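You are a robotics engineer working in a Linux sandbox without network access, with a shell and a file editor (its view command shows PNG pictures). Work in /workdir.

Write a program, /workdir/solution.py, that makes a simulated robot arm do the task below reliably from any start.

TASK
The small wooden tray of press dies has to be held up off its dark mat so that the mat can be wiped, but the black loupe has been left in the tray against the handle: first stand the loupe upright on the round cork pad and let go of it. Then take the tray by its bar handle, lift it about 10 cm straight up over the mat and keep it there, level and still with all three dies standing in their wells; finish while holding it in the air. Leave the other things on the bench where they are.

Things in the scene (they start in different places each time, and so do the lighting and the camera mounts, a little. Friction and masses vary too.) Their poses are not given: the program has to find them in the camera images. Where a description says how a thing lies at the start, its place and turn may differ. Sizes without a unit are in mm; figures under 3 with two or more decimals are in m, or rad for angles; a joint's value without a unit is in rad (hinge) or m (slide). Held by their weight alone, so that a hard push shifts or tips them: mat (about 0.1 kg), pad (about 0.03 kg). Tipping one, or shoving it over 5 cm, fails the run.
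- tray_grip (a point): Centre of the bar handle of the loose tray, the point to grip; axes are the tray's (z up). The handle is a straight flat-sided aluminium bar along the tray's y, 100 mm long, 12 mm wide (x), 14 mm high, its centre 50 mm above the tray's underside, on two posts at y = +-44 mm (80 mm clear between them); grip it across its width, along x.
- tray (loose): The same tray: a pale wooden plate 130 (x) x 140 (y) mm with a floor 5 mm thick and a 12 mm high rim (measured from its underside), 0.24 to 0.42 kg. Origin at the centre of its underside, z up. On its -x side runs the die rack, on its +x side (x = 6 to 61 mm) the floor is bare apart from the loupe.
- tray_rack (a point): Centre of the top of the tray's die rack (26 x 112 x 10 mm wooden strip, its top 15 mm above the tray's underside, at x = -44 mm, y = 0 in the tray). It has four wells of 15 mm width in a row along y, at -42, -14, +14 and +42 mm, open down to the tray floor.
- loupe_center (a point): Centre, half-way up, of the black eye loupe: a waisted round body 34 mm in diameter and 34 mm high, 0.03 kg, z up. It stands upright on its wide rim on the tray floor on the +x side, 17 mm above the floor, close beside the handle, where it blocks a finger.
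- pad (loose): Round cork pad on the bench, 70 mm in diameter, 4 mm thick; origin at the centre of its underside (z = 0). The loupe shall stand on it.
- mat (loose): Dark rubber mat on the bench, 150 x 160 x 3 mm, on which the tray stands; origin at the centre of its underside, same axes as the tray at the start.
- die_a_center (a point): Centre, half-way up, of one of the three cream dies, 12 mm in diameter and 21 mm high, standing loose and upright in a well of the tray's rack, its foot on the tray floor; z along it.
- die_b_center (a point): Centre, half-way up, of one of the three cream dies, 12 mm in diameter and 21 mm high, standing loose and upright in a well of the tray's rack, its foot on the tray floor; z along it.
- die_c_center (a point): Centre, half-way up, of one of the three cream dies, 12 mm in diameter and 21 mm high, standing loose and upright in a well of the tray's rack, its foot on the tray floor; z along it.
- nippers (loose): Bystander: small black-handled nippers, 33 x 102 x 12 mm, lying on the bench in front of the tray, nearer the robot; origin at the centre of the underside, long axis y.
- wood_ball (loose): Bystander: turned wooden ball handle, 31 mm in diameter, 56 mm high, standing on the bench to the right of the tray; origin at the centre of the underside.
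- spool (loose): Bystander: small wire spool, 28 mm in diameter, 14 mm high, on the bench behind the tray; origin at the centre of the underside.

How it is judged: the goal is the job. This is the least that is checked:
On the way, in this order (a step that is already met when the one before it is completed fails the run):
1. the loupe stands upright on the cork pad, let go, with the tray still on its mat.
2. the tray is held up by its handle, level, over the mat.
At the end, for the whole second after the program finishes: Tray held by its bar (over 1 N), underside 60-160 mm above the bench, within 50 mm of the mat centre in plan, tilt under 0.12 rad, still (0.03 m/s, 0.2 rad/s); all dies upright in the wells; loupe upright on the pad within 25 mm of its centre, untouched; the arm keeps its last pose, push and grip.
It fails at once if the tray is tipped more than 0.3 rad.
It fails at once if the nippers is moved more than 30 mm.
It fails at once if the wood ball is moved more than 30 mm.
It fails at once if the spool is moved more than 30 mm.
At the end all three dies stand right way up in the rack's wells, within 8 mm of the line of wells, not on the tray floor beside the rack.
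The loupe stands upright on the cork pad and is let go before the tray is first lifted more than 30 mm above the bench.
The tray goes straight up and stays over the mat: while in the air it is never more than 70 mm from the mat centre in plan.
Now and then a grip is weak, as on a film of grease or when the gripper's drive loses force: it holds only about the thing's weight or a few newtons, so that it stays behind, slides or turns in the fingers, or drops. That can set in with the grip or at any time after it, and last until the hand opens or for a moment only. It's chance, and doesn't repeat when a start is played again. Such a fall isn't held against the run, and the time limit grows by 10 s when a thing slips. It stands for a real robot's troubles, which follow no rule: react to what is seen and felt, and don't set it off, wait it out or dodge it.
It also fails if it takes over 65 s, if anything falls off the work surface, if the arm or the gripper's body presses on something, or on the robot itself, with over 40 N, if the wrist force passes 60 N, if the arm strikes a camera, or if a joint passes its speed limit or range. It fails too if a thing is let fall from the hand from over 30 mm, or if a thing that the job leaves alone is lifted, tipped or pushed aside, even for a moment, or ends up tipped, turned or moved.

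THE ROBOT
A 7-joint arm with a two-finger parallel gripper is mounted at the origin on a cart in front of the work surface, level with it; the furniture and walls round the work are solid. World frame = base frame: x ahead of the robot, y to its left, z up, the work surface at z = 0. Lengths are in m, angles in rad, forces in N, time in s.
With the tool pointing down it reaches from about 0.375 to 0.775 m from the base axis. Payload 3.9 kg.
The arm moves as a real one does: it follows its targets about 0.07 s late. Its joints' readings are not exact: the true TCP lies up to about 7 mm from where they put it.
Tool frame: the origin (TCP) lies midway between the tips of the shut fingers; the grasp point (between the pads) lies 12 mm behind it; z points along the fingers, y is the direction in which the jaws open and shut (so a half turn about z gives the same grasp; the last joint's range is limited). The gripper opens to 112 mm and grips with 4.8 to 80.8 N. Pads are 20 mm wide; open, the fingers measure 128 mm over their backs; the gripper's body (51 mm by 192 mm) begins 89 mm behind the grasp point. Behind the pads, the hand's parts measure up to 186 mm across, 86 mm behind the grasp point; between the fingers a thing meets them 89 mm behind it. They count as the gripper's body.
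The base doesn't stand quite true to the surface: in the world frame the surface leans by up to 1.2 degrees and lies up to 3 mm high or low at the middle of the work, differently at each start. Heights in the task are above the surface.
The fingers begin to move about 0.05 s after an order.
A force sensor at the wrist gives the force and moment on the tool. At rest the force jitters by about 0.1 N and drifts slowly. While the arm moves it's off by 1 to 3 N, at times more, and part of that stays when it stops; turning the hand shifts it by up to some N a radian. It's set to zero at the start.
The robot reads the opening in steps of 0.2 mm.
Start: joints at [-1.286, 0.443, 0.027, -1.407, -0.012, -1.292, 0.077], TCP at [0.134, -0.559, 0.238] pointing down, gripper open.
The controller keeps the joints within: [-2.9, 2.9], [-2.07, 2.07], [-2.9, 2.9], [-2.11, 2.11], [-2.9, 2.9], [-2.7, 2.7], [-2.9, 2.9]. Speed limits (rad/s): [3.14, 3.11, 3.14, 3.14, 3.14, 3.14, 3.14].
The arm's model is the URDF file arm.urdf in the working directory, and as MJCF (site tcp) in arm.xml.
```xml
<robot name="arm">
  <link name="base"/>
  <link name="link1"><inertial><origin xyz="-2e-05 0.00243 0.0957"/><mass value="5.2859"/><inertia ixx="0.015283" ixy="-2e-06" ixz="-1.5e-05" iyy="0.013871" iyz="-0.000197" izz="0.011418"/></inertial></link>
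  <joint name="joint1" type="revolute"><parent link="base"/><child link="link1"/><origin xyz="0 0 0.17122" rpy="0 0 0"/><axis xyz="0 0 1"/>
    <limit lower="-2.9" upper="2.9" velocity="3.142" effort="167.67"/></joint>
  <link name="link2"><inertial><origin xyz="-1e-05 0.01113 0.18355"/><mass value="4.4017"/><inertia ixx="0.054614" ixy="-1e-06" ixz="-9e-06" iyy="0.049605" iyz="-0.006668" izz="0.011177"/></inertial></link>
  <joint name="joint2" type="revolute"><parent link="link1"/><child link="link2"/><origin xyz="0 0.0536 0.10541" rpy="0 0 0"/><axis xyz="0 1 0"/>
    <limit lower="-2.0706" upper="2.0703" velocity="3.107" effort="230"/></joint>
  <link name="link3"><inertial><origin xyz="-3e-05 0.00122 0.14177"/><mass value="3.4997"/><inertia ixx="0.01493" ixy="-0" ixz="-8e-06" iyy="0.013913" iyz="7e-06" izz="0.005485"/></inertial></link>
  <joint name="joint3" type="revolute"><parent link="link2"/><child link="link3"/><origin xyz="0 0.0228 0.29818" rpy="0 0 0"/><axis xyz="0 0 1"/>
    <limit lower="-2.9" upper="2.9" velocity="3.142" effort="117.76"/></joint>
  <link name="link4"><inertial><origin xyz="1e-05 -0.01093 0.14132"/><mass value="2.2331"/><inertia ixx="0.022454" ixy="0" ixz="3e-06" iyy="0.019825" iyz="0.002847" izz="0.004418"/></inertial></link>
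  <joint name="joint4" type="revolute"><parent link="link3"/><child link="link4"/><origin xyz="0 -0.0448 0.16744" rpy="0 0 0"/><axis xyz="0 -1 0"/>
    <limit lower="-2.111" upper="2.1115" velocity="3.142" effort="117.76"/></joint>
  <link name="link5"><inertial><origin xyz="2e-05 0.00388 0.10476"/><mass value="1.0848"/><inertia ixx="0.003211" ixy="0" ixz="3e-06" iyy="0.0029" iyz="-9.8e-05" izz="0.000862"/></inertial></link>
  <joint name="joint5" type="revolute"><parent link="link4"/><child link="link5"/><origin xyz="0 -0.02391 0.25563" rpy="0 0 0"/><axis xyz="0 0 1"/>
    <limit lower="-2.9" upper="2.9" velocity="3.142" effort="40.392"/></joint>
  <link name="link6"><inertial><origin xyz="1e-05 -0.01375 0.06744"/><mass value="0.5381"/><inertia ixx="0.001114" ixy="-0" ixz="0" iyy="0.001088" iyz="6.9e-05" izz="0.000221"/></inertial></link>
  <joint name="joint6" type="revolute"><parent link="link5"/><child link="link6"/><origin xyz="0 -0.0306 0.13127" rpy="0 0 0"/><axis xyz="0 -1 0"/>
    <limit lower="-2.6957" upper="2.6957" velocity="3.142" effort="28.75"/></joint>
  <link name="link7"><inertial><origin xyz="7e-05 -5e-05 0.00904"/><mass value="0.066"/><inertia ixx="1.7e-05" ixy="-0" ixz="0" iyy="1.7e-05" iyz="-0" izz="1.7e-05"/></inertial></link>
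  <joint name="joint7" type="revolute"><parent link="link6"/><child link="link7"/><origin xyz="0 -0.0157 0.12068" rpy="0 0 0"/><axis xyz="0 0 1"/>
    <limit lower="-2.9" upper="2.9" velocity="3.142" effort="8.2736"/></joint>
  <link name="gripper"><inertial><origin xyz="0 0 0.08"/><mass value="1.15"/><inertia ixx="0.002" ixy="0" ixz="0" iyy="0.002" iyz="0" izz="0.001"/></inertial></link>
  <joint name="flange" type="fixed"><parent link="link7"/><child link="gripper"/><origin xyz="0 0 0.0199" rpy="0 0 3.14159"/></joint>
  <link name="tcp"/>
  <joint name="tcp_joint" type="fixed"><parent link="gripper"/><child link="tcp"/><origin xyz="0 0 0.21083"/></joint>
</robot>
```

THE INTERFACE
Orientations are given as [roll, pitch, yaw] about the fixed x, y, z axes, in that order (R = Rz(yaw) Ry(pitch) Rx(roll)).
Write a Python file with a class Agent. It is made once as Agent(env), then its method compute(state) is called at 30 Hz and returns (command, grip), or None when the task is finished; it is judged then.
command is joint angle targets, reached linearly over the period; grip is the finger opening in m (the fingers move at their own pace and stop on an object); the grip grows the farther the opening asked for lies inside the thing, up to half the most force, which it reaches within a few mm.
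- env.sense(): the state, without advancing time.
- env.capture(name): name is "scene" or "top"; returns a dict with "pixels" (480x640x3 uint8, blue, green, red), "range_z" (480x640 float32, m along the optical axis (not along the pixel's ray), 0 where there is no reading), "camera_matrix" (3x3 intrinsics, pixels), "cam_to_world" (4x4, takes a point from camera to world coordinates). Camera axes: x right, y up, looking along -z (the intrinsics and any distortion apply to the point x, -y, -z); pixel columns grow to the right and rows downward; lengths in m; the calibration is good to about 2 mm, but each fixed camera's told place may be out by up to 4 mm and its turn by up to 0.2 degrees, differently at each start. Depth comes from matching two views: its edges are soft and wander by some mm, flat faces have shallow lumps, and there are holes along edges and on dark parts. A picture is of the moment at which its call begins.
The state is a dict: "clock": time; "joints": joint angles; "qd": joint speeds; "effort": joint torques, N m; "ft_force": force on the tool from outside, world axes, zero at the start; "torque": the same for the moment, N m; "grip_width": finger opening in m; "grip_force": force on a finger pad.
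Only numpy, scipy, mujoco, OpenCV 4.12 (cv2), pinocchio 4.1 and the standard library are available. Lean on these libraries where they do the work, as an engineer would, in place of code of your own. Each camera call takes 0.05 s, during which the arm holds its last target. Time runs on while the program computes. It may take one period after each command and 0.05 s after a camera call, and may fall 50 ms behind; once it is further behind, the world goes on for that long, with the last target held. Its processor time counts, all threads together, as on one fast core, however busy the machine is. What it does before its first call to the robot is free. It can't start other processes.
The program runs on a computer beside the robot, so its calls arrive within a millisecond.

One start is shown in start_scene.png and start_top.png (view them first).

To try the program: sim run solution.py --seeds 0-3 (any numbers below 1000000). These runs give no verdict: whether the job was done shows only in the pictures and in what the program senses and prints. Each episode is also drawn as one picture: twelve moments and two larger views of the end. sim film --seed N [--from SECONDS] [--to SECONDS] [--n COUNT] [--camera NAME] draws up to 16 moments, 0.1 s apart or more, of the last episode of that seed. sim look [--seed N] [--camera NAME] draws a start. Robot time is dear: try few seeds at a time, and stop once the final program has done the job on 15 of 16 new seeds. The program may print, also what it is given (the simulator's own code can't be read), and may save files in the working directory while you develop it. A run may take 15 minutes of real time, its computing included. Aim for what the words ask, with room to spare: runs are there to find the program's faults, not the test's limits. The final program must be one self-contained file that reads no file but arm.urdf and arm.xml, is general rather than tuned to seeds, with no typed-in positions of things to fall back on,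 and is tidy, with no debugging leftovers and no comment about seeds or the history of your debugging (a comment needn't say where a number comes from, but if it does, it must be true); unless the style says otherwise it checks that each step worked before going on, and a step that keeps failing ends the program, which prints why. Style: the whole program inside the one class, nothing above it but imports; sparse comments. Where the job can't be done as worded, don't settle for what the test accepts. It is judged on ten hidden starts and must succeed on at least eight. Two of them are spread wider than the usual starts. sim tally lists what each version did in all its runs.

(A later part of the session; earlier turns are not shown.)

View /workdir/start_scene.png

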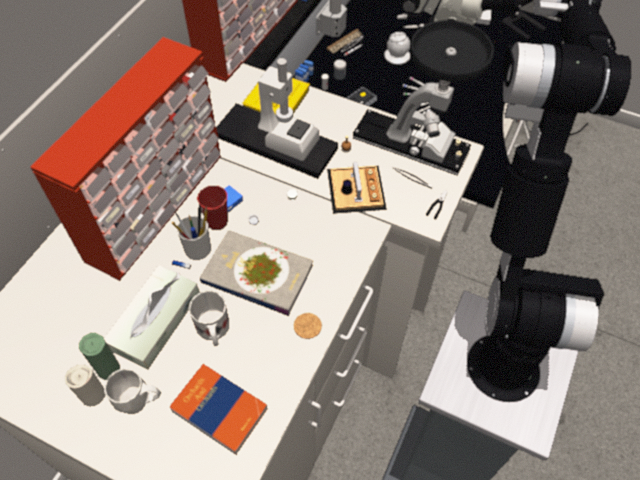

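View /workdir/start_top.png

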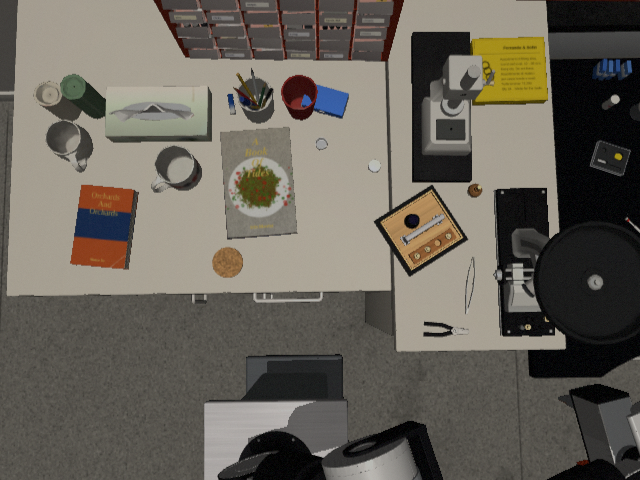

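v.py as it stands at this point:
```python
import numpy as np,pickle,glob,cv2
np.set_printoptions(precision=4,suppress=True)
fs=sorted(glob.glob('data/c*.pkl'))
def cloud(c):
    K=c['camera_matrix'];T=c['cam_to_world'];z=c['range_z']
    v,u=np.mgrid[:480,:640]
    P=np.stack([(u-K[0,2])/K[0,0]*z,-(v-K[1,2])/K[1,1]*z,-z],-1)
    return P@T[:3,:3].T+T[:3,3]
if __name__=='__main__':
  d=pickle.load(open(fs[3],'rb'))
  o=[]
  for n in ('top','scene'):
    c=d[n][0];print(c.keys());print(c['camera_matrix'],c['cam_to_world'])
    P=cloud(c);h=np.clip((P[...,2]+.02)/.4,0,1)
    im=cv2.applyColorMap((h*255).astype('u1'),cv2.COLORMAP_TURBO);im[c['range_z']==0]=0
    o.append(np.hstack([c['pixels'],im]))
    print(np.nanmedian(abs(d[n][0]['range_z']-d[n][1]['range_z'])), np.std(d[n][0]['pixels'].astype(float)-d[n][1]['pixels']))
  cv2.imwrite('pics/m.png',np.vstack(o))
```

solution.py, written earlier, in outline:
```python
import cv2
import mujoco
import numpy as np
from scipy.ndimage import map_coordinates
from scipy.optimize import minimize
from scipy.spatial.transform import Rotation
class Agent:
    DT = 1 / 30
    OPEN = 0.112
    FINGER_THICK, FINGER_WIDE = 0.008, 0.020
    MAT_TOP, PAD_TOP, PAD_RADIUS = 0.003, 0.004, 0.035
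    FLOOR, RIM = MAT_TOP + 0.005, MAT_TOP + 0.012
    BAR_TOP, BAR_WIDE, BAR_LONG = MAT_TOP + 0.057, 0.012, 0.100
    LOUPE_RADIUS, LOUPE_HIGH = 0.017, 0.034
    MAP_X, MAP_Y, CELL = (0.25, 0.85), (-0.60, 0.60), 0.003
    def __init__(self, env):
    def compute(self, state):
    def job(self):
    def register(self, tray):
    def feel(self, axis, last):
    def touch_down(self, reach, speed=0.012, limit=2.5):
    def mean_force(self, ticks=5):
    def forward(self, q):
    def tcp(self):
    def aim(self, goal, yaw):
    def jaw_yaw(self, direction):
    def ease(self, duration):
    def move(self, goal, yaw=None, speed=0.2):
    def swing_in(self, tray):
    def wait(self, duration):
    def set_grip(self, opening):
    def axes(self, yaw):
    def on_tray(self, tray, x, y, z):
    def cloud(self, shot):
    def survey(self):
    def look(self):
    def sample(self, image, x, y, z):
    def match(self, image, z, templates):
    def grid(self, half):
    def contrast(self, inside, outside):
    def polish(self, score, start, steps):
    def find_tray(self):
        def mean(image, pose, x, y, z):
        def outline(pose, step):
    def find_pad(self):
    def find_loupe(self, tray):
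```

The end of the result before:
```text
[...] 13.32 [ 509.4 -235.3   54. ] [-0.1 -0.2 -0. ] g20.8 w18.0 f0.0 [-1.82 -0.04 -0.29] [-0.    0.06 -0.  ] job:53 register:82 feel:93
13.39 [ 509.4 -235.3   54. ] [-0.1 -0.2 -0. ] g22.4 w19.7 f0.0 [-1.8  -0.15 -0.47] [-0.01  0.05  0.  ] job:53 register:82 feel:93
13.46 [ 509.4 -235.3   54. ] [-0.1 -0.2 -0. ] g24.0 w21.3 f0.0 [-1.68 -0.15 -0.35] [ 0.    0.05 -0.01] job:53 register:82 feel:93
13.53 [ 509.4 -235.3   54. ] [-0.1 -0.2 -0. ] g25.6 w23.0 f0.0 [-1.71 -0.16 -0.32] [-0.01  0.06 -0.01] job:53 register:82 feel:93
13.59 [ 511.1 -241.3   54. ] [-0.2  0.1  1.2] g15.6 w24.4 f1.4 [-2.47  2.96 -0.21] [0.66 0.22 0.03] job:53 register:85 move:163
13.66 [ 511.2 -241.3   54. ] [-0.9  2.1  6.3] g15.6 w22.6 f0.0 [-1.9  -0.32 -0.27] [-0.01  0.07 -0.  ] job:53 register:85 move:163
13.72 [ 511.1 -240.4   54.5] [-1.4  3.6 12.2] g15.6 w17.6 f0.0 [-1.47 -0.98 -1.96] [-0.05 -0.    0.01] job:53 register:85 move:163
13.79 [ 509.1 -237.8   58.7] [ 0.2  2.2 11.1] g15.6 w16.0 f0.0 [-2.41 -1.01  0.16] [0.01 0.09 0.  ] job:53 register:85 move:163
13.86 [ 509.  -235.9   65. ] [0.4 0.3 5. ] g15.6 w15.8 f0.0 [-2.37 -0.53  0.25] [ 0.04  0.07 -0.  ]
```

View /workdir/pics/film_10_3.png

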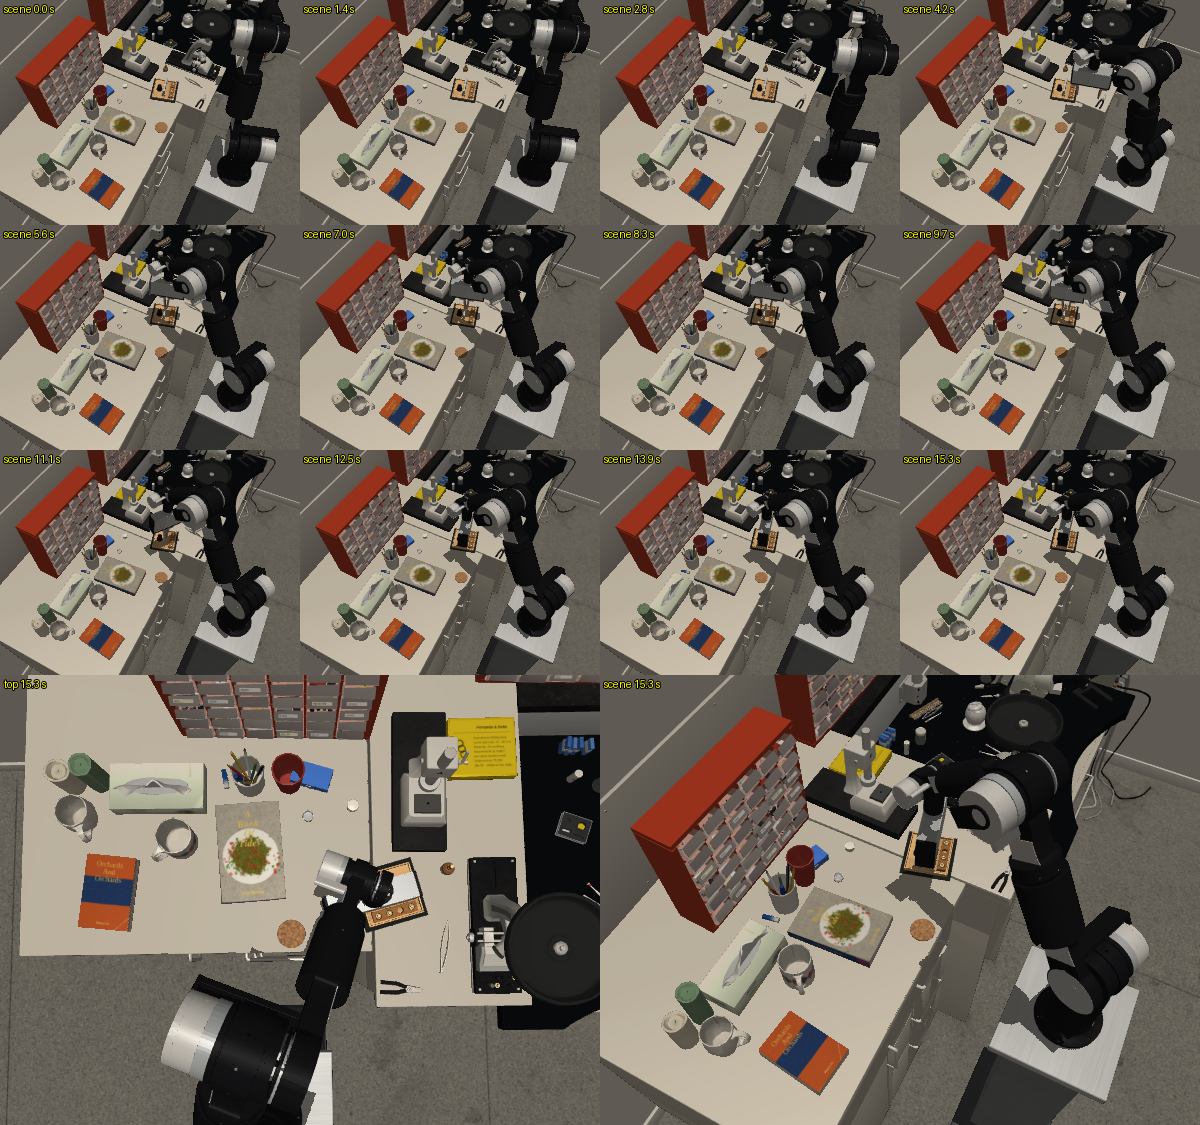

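```bash
cd /workdir; python - <<'E'
import pickle,cv2,numpy as np
o=[]
for f in ('logs/2176712_1214.pkl','logs/2176716_1213.pkl'):
    log,shots=pickle.load(open(f,'rb'))
    o.append(cv2.resize(shots[-1][2]['pixels'][70:230,270:430],None,fx=5,fy=5,interpolation=cv2.INTER_CUBIC))
    print(log[-1][0]['joints'],np.abs([l[0]['joints'] for l in log]).max(0))
cv2.imwrite('pics/m.png',np.hstack(o))
E
sim film --seed 2 --from 7 --to 10 --n 2 --camera xx
```

View /workdir/pics/m.png

```text
[-0.3871067   0.5733802   0.02753195 -1.71776946 -0.00690513 -0.83426061
 -0.63183184] [1.29784096 0.68979321 0.02763942 1.99060613 0.0196848  1.2915994
 0.84835187]
[-1.75969933e-01  6.53390861e-01  2.75408647e-02 -1.56152494e+00
  1.44104994e-03 -9.30822339e-01 -1.97655834e-01] [1.29076993 0.71265699 0.0276468  1.97049319 0.01445285 1.30405583
 1.25845659]
refused: cameras: scene, top
```

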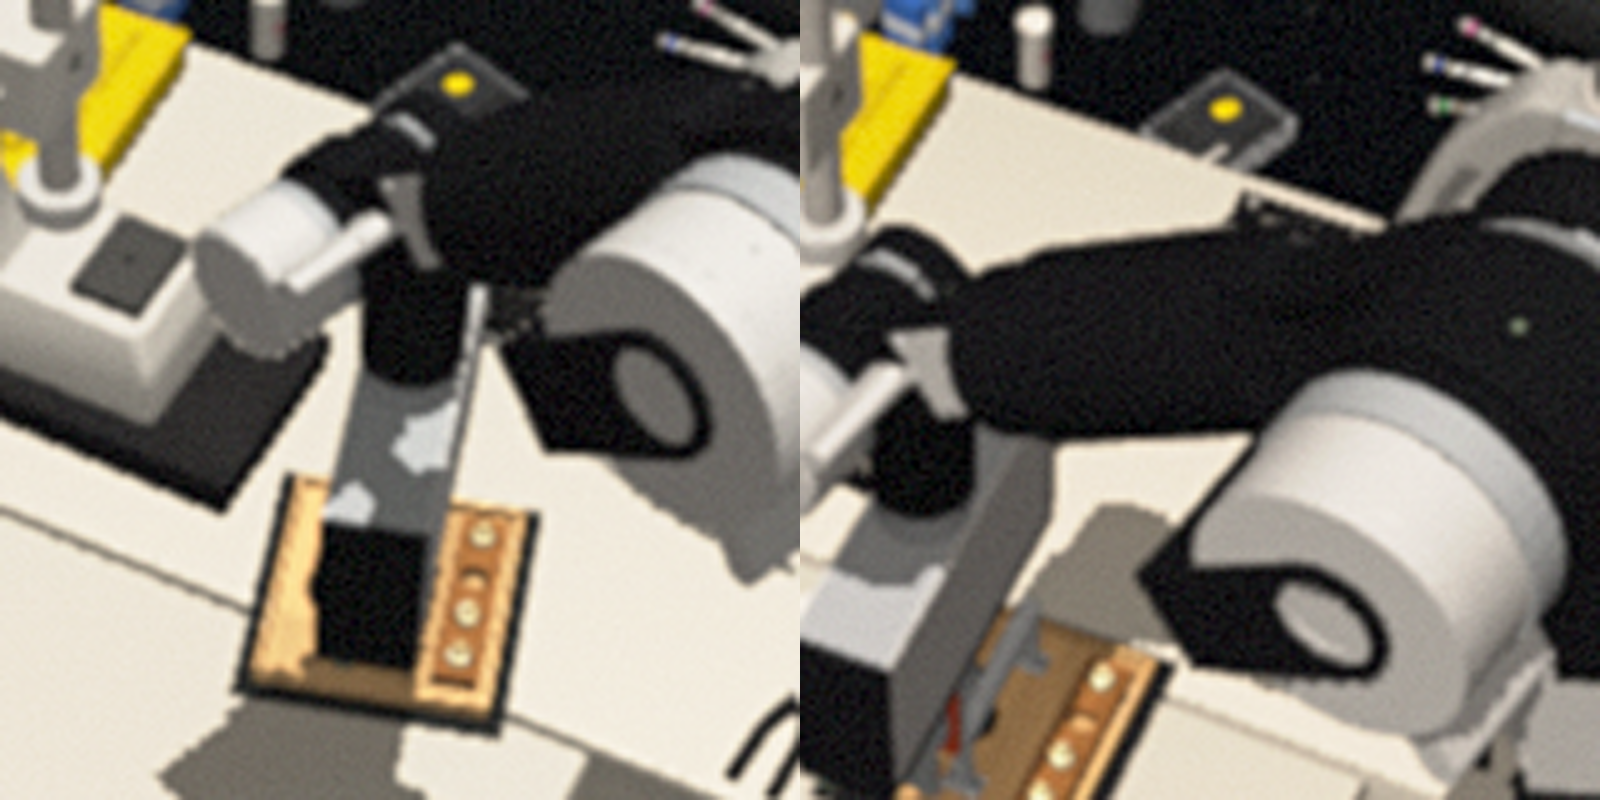

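```bash
cd /workdir; time (seq 10 57 | xargs -P4 -I{} sim look --seed {} --camera top >/dev/null); python -c "
import cv2,numpy as np
I=[cv2.putText(cv2.imread(f'pics/look_{i}.png')[140:310,130:500].copy(),str(i),(5,160),0,.6,(0,0,255),2) for i in range(10,58)]
for k in (0,1):cv2.imwrite(f'pics/m{k}.png',np.vstack([np.hstack(I[i:i+4]) for i in range(24*k,24*k+24,4)]))"
```

View /workdir/pics/m0.png

View /workdir/pics/m1.png

```text

real	0m55.630s
user	0m1.592s
sys	0m0.616s
[ WARN:0@0.464] global loadsave.cpp:275 findDecoder imread_('pics/look_55.png'): can't open/read file: check file path/integrity
Traceback (most recent call last):
  File "<string>", line 3, in <module>
    I=[cv2.putText(cv2.imread(f'pics/look_{i}.png')[140:310,130:500].copy(),str(i),(5,160),0,.6,(0,0,255),2) for i in range(10,58)]
                   ~~~~~~~~~~~~~~~~~~~~~~~~~~~~~~~~^^^^^^^^^^^^^^^^^
TypeError: 'NoneType' object is not subscriptable
```

```text
The path /workdir/pics/m0.png does not exist. Please provide a valid path.
```

```text
The path /workdir/pics/m1.png does not exist. Please provide a valid path.
```

```bash
cd /workdir; ls pics | tr '\n' ' '; sim look --seed 55 --camera top; python -c "
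import cv2,numpy as np,os
I=[cv2.putText(cv2.imread(f'pics/look_{i}.png')[140:310,130:500].copy(),str(i),(5,160),0,.6,(0,0,255),2) if os.path.exists(f'pics/look_{i}.png') else np.zeros((170,370,3),'u1') for i in range(10,58)]
for k in (0,1):cv2.imwrite(f'pics/m{k}.png',np.vstack([np.hstack(I[i:i+4]) for i in range(24*k,24*k+24,4)]))"
```

View /workdir/pics/m0.png

View /workdir/pics/m1.png

```text
film_10_2.png film_10_3.png look_1.png look_10.png look_11.png look_12.png look_13.png look_14.png look_15.png look_16.png look_17.png look_18.png look_19.png look_2.png look_20.png look_21.png look_22.png look_23.png look_24.png look_25.png look_26.png look_27.png look_28.png look_29.png look_3.png look_30.png look_31.png look_32.png look_33.png look_34.png look_35.png look_36.png look_37.png look_38.png look_39.png look_4.png look_40.png look_41.png look_42.png look_43.png look_44.png look_45.png look_46.png look_47.png look_48.png look_49.png look_5.png look_50.png look_51.png look_52.png look_53.png look_54.png look_6.png look_7.png look_8.png look_9.png m.png picture: /workdir/pics/look_55.png
```

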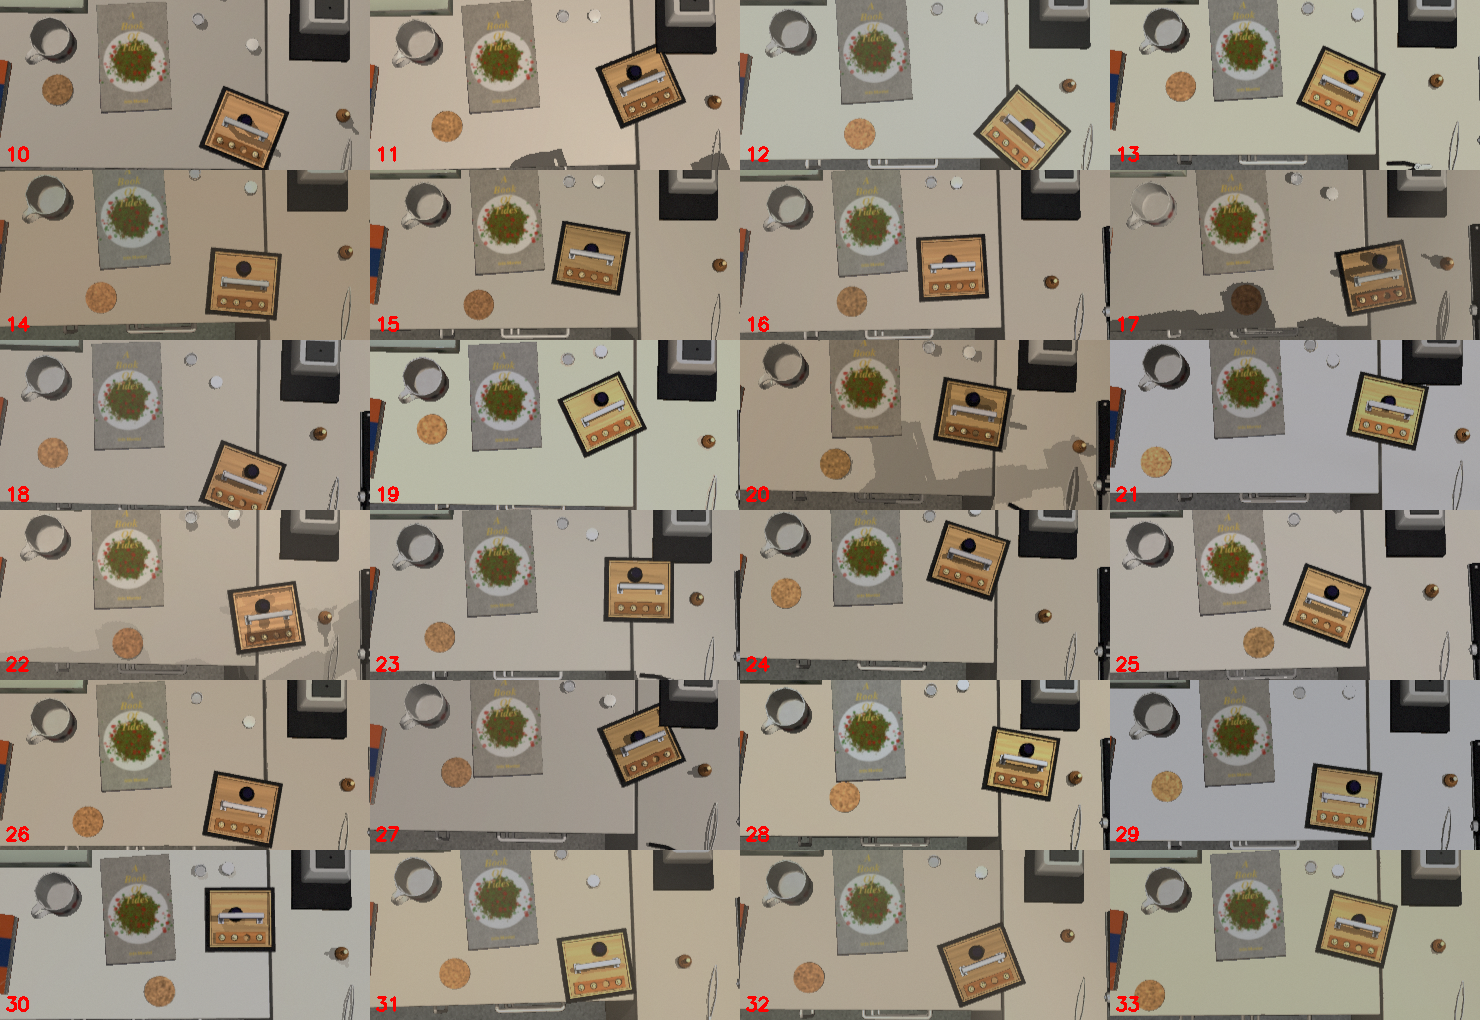

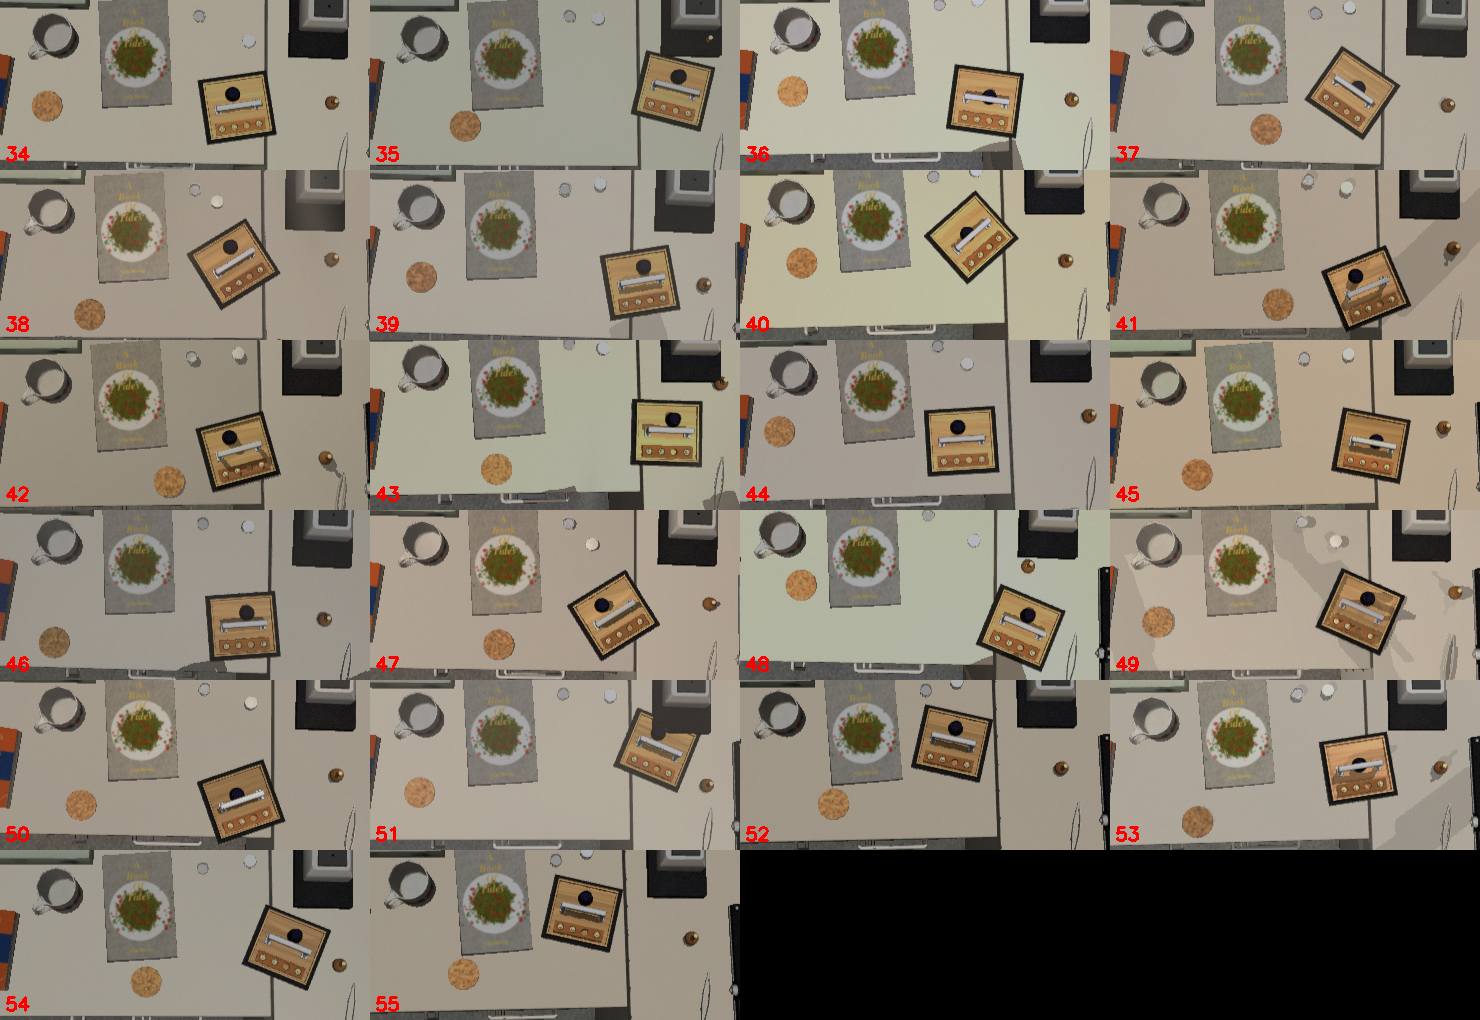

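```bash
cd /workdir; cat > off2.py <<'E'
from v import *
from solution import Agent
d=pickle.load(open(fs[3],'rb'))
class Env:
    def capture(s,n):
        c=dict(d[n][0])
        if n=='top':c['pixels']=s.im
        return c
def proj(a,p):
    q=a.camera[:3,:3]@p+a.camera[:3,3];return np.array([a.lens[0,2]-a.lens[0,0]*q[0]/q[2],a.lens[1,2]+a.lens[1,1]*q[1]/q[2]])
o=[]
for i in range(7,56):
    e=Env();e.im=cv2.imread(f'pics/look_{i}.png');a=Agent(e)
    a.survey()
    try:
        t=a.find_tray();s1=a.dbg;l=a.find_loupe(t);s2=a.dbg;p=a.find_pad();s3=a.dbg
    except RuntimeError as x:print(i,x,a.dbg);continue
    print(i,t,np.array(s1),'loupe',(l[:2]-t[:2])@a.axes(t[2])*1000,round(s2,2),'pad',p,round(s3,2))
    S=4;c=proj(a,a.on_tray(t,0,0,0)).astype(int)-40
    im=cv2.resize(e.im[c[1]:c[1]+80,c[0]:c[0]+80],None,fx=S,fy=S,interpolation=cv2.INTER_NEAREST)
    def poly(P,col):cv2.polylines(im,[np.array([(proj(a,x)-c+.5)*S for x in P]).astype('i4')],True,col,1)
    sq=[(1,1),(1,-1),(-1,-1),(-1,1)]
    poly([a.on_tray(t,.065*i,.07*j,a.RIM) for i,j in sq],(0,255,0))
    poly([a.on_tray(t,.006*i,.05*j,a.BAR_TOP) for i,j in sq],(0,0,255))
    for z,r in((.008,.017),):poly([np.r_[l[:2]+r*np.array([np.cos(k),np.sin(k)]),z] for k in np.arange(0,6.28,.2)],(255,255,0))
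    o.append(cv2.putText(cv2.resize(im,(240,240),interpolation=cv2.INTER_AREA),str(i),(2,15),0,.5,(0,0,255),2))
o+=[0*o[0]]*(49-len(o))
cv2.imwrite('pics/m.png',np.vstack([np.hstack(o[i:i+7]) for i in range(0,49,7)]))
E
python off2.py
```

View /workdir/pics/m.png

```text
7 [ 0.5463 -0.1567  6.2071] [0.6736 1.    ] loupe [30.932  -6.3077] 0.71 pad [0.478 0.021] 0.94
8 [ 0.4979 -0.1502  6.0025] [0.8062 1.    ] loupe [23.935  -0.9995] 0.21 pad [0.526 0.27 ] 0.95
9 [ 0.5907 -0.1218  0.1212] [0.7827 1.    ] loupe [27.6234  7.4446] 0.68 pad [0.451 0.114] 0.94
10 [ 0.4686 -0.2055  5.9021] [0.636 1.   ] loupe [15.043   5.3978] 0.49 pad [0.556 0.216] 0.95
11 [ 0.5695 -0.2663  0.3941] [0.6153 1.    ] loupe [30.0774  3.9144] 0.73 pad [0.475 0.171] 0.93
12 [ 0.4623 -0.2919  5.5688] [0.5932 1.    ] loupe [16.0143  0.8038] 0.45 pad [0.457 0.075] 0.95
13 [ 0.5609 -0.1767  5.8543] [0.8198 1.    ] loupe [ 32.2016 -10.3839] 0.69 pad [0.565 0.186] 0.93
14 [ 0.5038 -0.2048  6.194 ] [0.6286 1.    ] loupe [32.7033  3.5817] 0.67 pad [0.472 0.117] 0.94
15 [ 0.5628 -0.1537  6.1163] [0.8047 1.    ] loupe [13.2333  1.9638] 0.46 pad [0.454 0.099] 0.93
16 [ 0.5402 -0.1344  0.0592] [0.798 1.   ] loupe [10.901   5.6642] 0.42 pad [0.463 0.093] 0.91
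17 [ 0.5171 -0.2549  0.191 ] [0.8027 0.9995] loupe [ 33.5406 -14.2544] 0.75 pad [0.466 0.036] 0.93
18 [ 0.4393 -0.2031  5.9284] [0.8081 1.    ] loupe [28.1358 -9.0453] 0.64 pad [0.505 0.225] 0.93
19 [ 0.5938 -0.1791  0.4411] [0.7065 1.    ] loupe [ 30.7254 -12.167 ] 0.68 pad [0.559 0.207] 0.93
20 [ 0.5937 -0.1802  6.1121] [0.8003 1.    ] loupe [31.3436  4.8822] 0.71 pad [0.478 0.129] 0.93
21 [ 0.6025 -0.2831  6.0556] [0.5717 0.9945] loupe [14.8082  3.5509] 0.44 pad [0.484 0.24 ] 0.93
22 [ 0.5183 -0.2565  0.1419] [0.7732 1.    ] loupe [24.8671  6.4743] 0.73 pad [0.46  0.057] 0.92
23 [ 0.5816 -0.2632 -0.0191] [0.8075 1.    ] loupe [31.8713 10.3085] 0.7 pad [0.472 0.186] 0.94
24 [ 0.6485 -0.1715  5.9754] [0.7862 1.    ] loupe [30.1437 10.8752] 0.7 pad [0.571 0.243] 0.95
25 [ 0.5452 -0.1455  5.9387] [0.7125 1.    ] loupe [28.2453  0.5427] 0.74 pad [0.46  0.009] 0.95
26 [ 0.4692 -0.2027  6.0999] [0.8071 1.    ] loupe [33.8055 -2.3103] 0.69 pad [0.439 0.144] 0.93
27 [ 0.6161 -0.2688  0.4057] [0.7482 1.    ] loupe [15.5956  2.9006] 0.5 pad [0.55 0.15] 0.93
28 [ 0.5733 -0.2908  6.1041] [0.7994 1.    ] loupe [29.2987 -6.3482] 0.71 pad [0.496 0.108] 0.94
29 [ 0.4895 -0.1826  6.1488] [0.7977 1.    ] loupe [ 31.5801 -16.8632] 0.66 pad [0.517 0.216] 0.92
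30 [ 0.6054 -0.1974  0.0079] [0.7821 1.    ] loupe [ 9.5566 11.3201] 0.48 pad [ 0.442 -0.015] 0.92
31 [ 0.4991 -0.1659  0.153 ] [0.6078 1.    ] loupe [ 35.2231 -11.4953] 0.75 pad [0.481 0.153] 0.94
32 [ 0.502  -0.1993  0.3583] [0.7924 1.    ] loupe [28.1629  1.8099] 0.72 pad [0.472 0.189] 0.94
33 [ 0.584  -0.2121  6.0447] [0.7649 1.    ] loupe [14.6649  0.0581] 0.48 pad [0.43  0.252] 0.92
34 [ 0.5184 -0.19    0.15  ] [0.8045 1.    ] loupe [29.8882  6.2059] 0.68 pad [0.52 0.24] 0.95
35 [ 0.557  -0.3394  6.0289] [0.5391 1.    ] loupe [31.0401 -3.5099] 0.68 pad [0.475 0.129] 0.94
36 [ 0.5328 -0.2085  6.1468] [0.7876 1.    ] loupe [ 8.1178 -7.1346] 0.5 pad [0.553 0.228] 0.94
37 [ 0.5521 -0.202   5.6792] [0.6759 1.    ] loupe [13.1499 -4.9277] 0.46 pad [ 0.469 -0.009] 0.91
38 [ 0.5494 -0.182   0.5551] [0.8005 1.    ] loupe [ 34.7674 -12.8719] 0.7 pad [0.433 0.141] 0.95
39 [ 0.5077 -0.264   0.1651] [0.8027 1.    ] loupe [ 31.793  -12.9365] 0.72 pad [0.517 0.231] 0.94
40 [ 0.6101 -0.1774  0.7268] [0.7298 1.    ] loupe [9.3096 3.5742] 0.45 pad [0.55  0.207] 0.94
41 [ 0.4935 -0.2327  0.3903] [0.7768 1.    ] loupe [33.8252 12.3811] 0.73 pad [ 0.457 -0.033] 0.93
42 [ 0.5098 -0.1918  0.2673] [0.7864 1.    ] loupe [33.0348 11.3176] 0.7 pad [ 0.439 -0.036] 0.93
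43 [ 0.5518 -0.3252 -0.0327] [0.6436 1.    ] loupe [ 28.5094 -12.7869] 0.73 pad [0.466 0.06 ] 0.92
44 [ 0.532  -0.1546  0.0643] [0.5941 1.    ] loupe [30.8986  6.461 ] 0.71 pad [0.553 0.258] 0.93
45 [ 0.5237 -0.2447  6.0955] [0.8028 1.    ] loupe [ 8.0557 -7.9672] 0.5 pad [0.457 0.147] 0.92
46 [ 0.4988 -0.2028  0.0755] [0.7986 1.    ] loupe [ 26.8539 -10.2946] 0.7 pad [0.46  0.222] 0.94
47 [ 0.5233 -0.2044  0.5549] [0.8247 0.9999] loupe [32.0384 11.0847] 0.68 pad [0.454 0.054] 0.94
48 [ 0.4954 -0.2892  5.8865] [0.7217 1.    ] loupe [28.6847 -3.1789] 0.72 pad [0.589 0.21 ] 0.93
49 [ 0.5317 -0.2206  5.8677] [0.8002 1.    ] loupe [31.4731 -2.4918] 0.72 pad [0.505 0.237] 0.95
50 [ 0.4865 -0.1986  0.3348] [0.7839 1.    ] loupe [15.1183  5.1419] 0.52 pad [0.478 0.162] 0.93
51 [ 0.6047 -0.3048  5.8865] [0.602 1.   ] loupe [34.2356 13.7531] 0.48 pad [0.505 0.234] 0.93
52 [ 0.6192 -0.1343  6.0662] [0.7414 1.    ] loupe [32.5502  0.4036] 0.75 pad [0.478 0.132] 0.92
53 [ 0.5615 -0.2156  0.162 ] [0.8165 1.    ] loupe [24.6655 -3.521 ] 0.2 pad [0.439 0.147] 0.94
54 [ 0.5422 -0.3021  5.8994] [0.7575 1.    ] loupe [28.5992 -7.8889] 0.73 pad [0.463 0.015] 0.93
55 [ 0.6192 -0.1343  6.0662] [0.7414 1.    ] loupe [32.5502  0.4036] 0.75 pad [0.478 0.132] 0.92
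```

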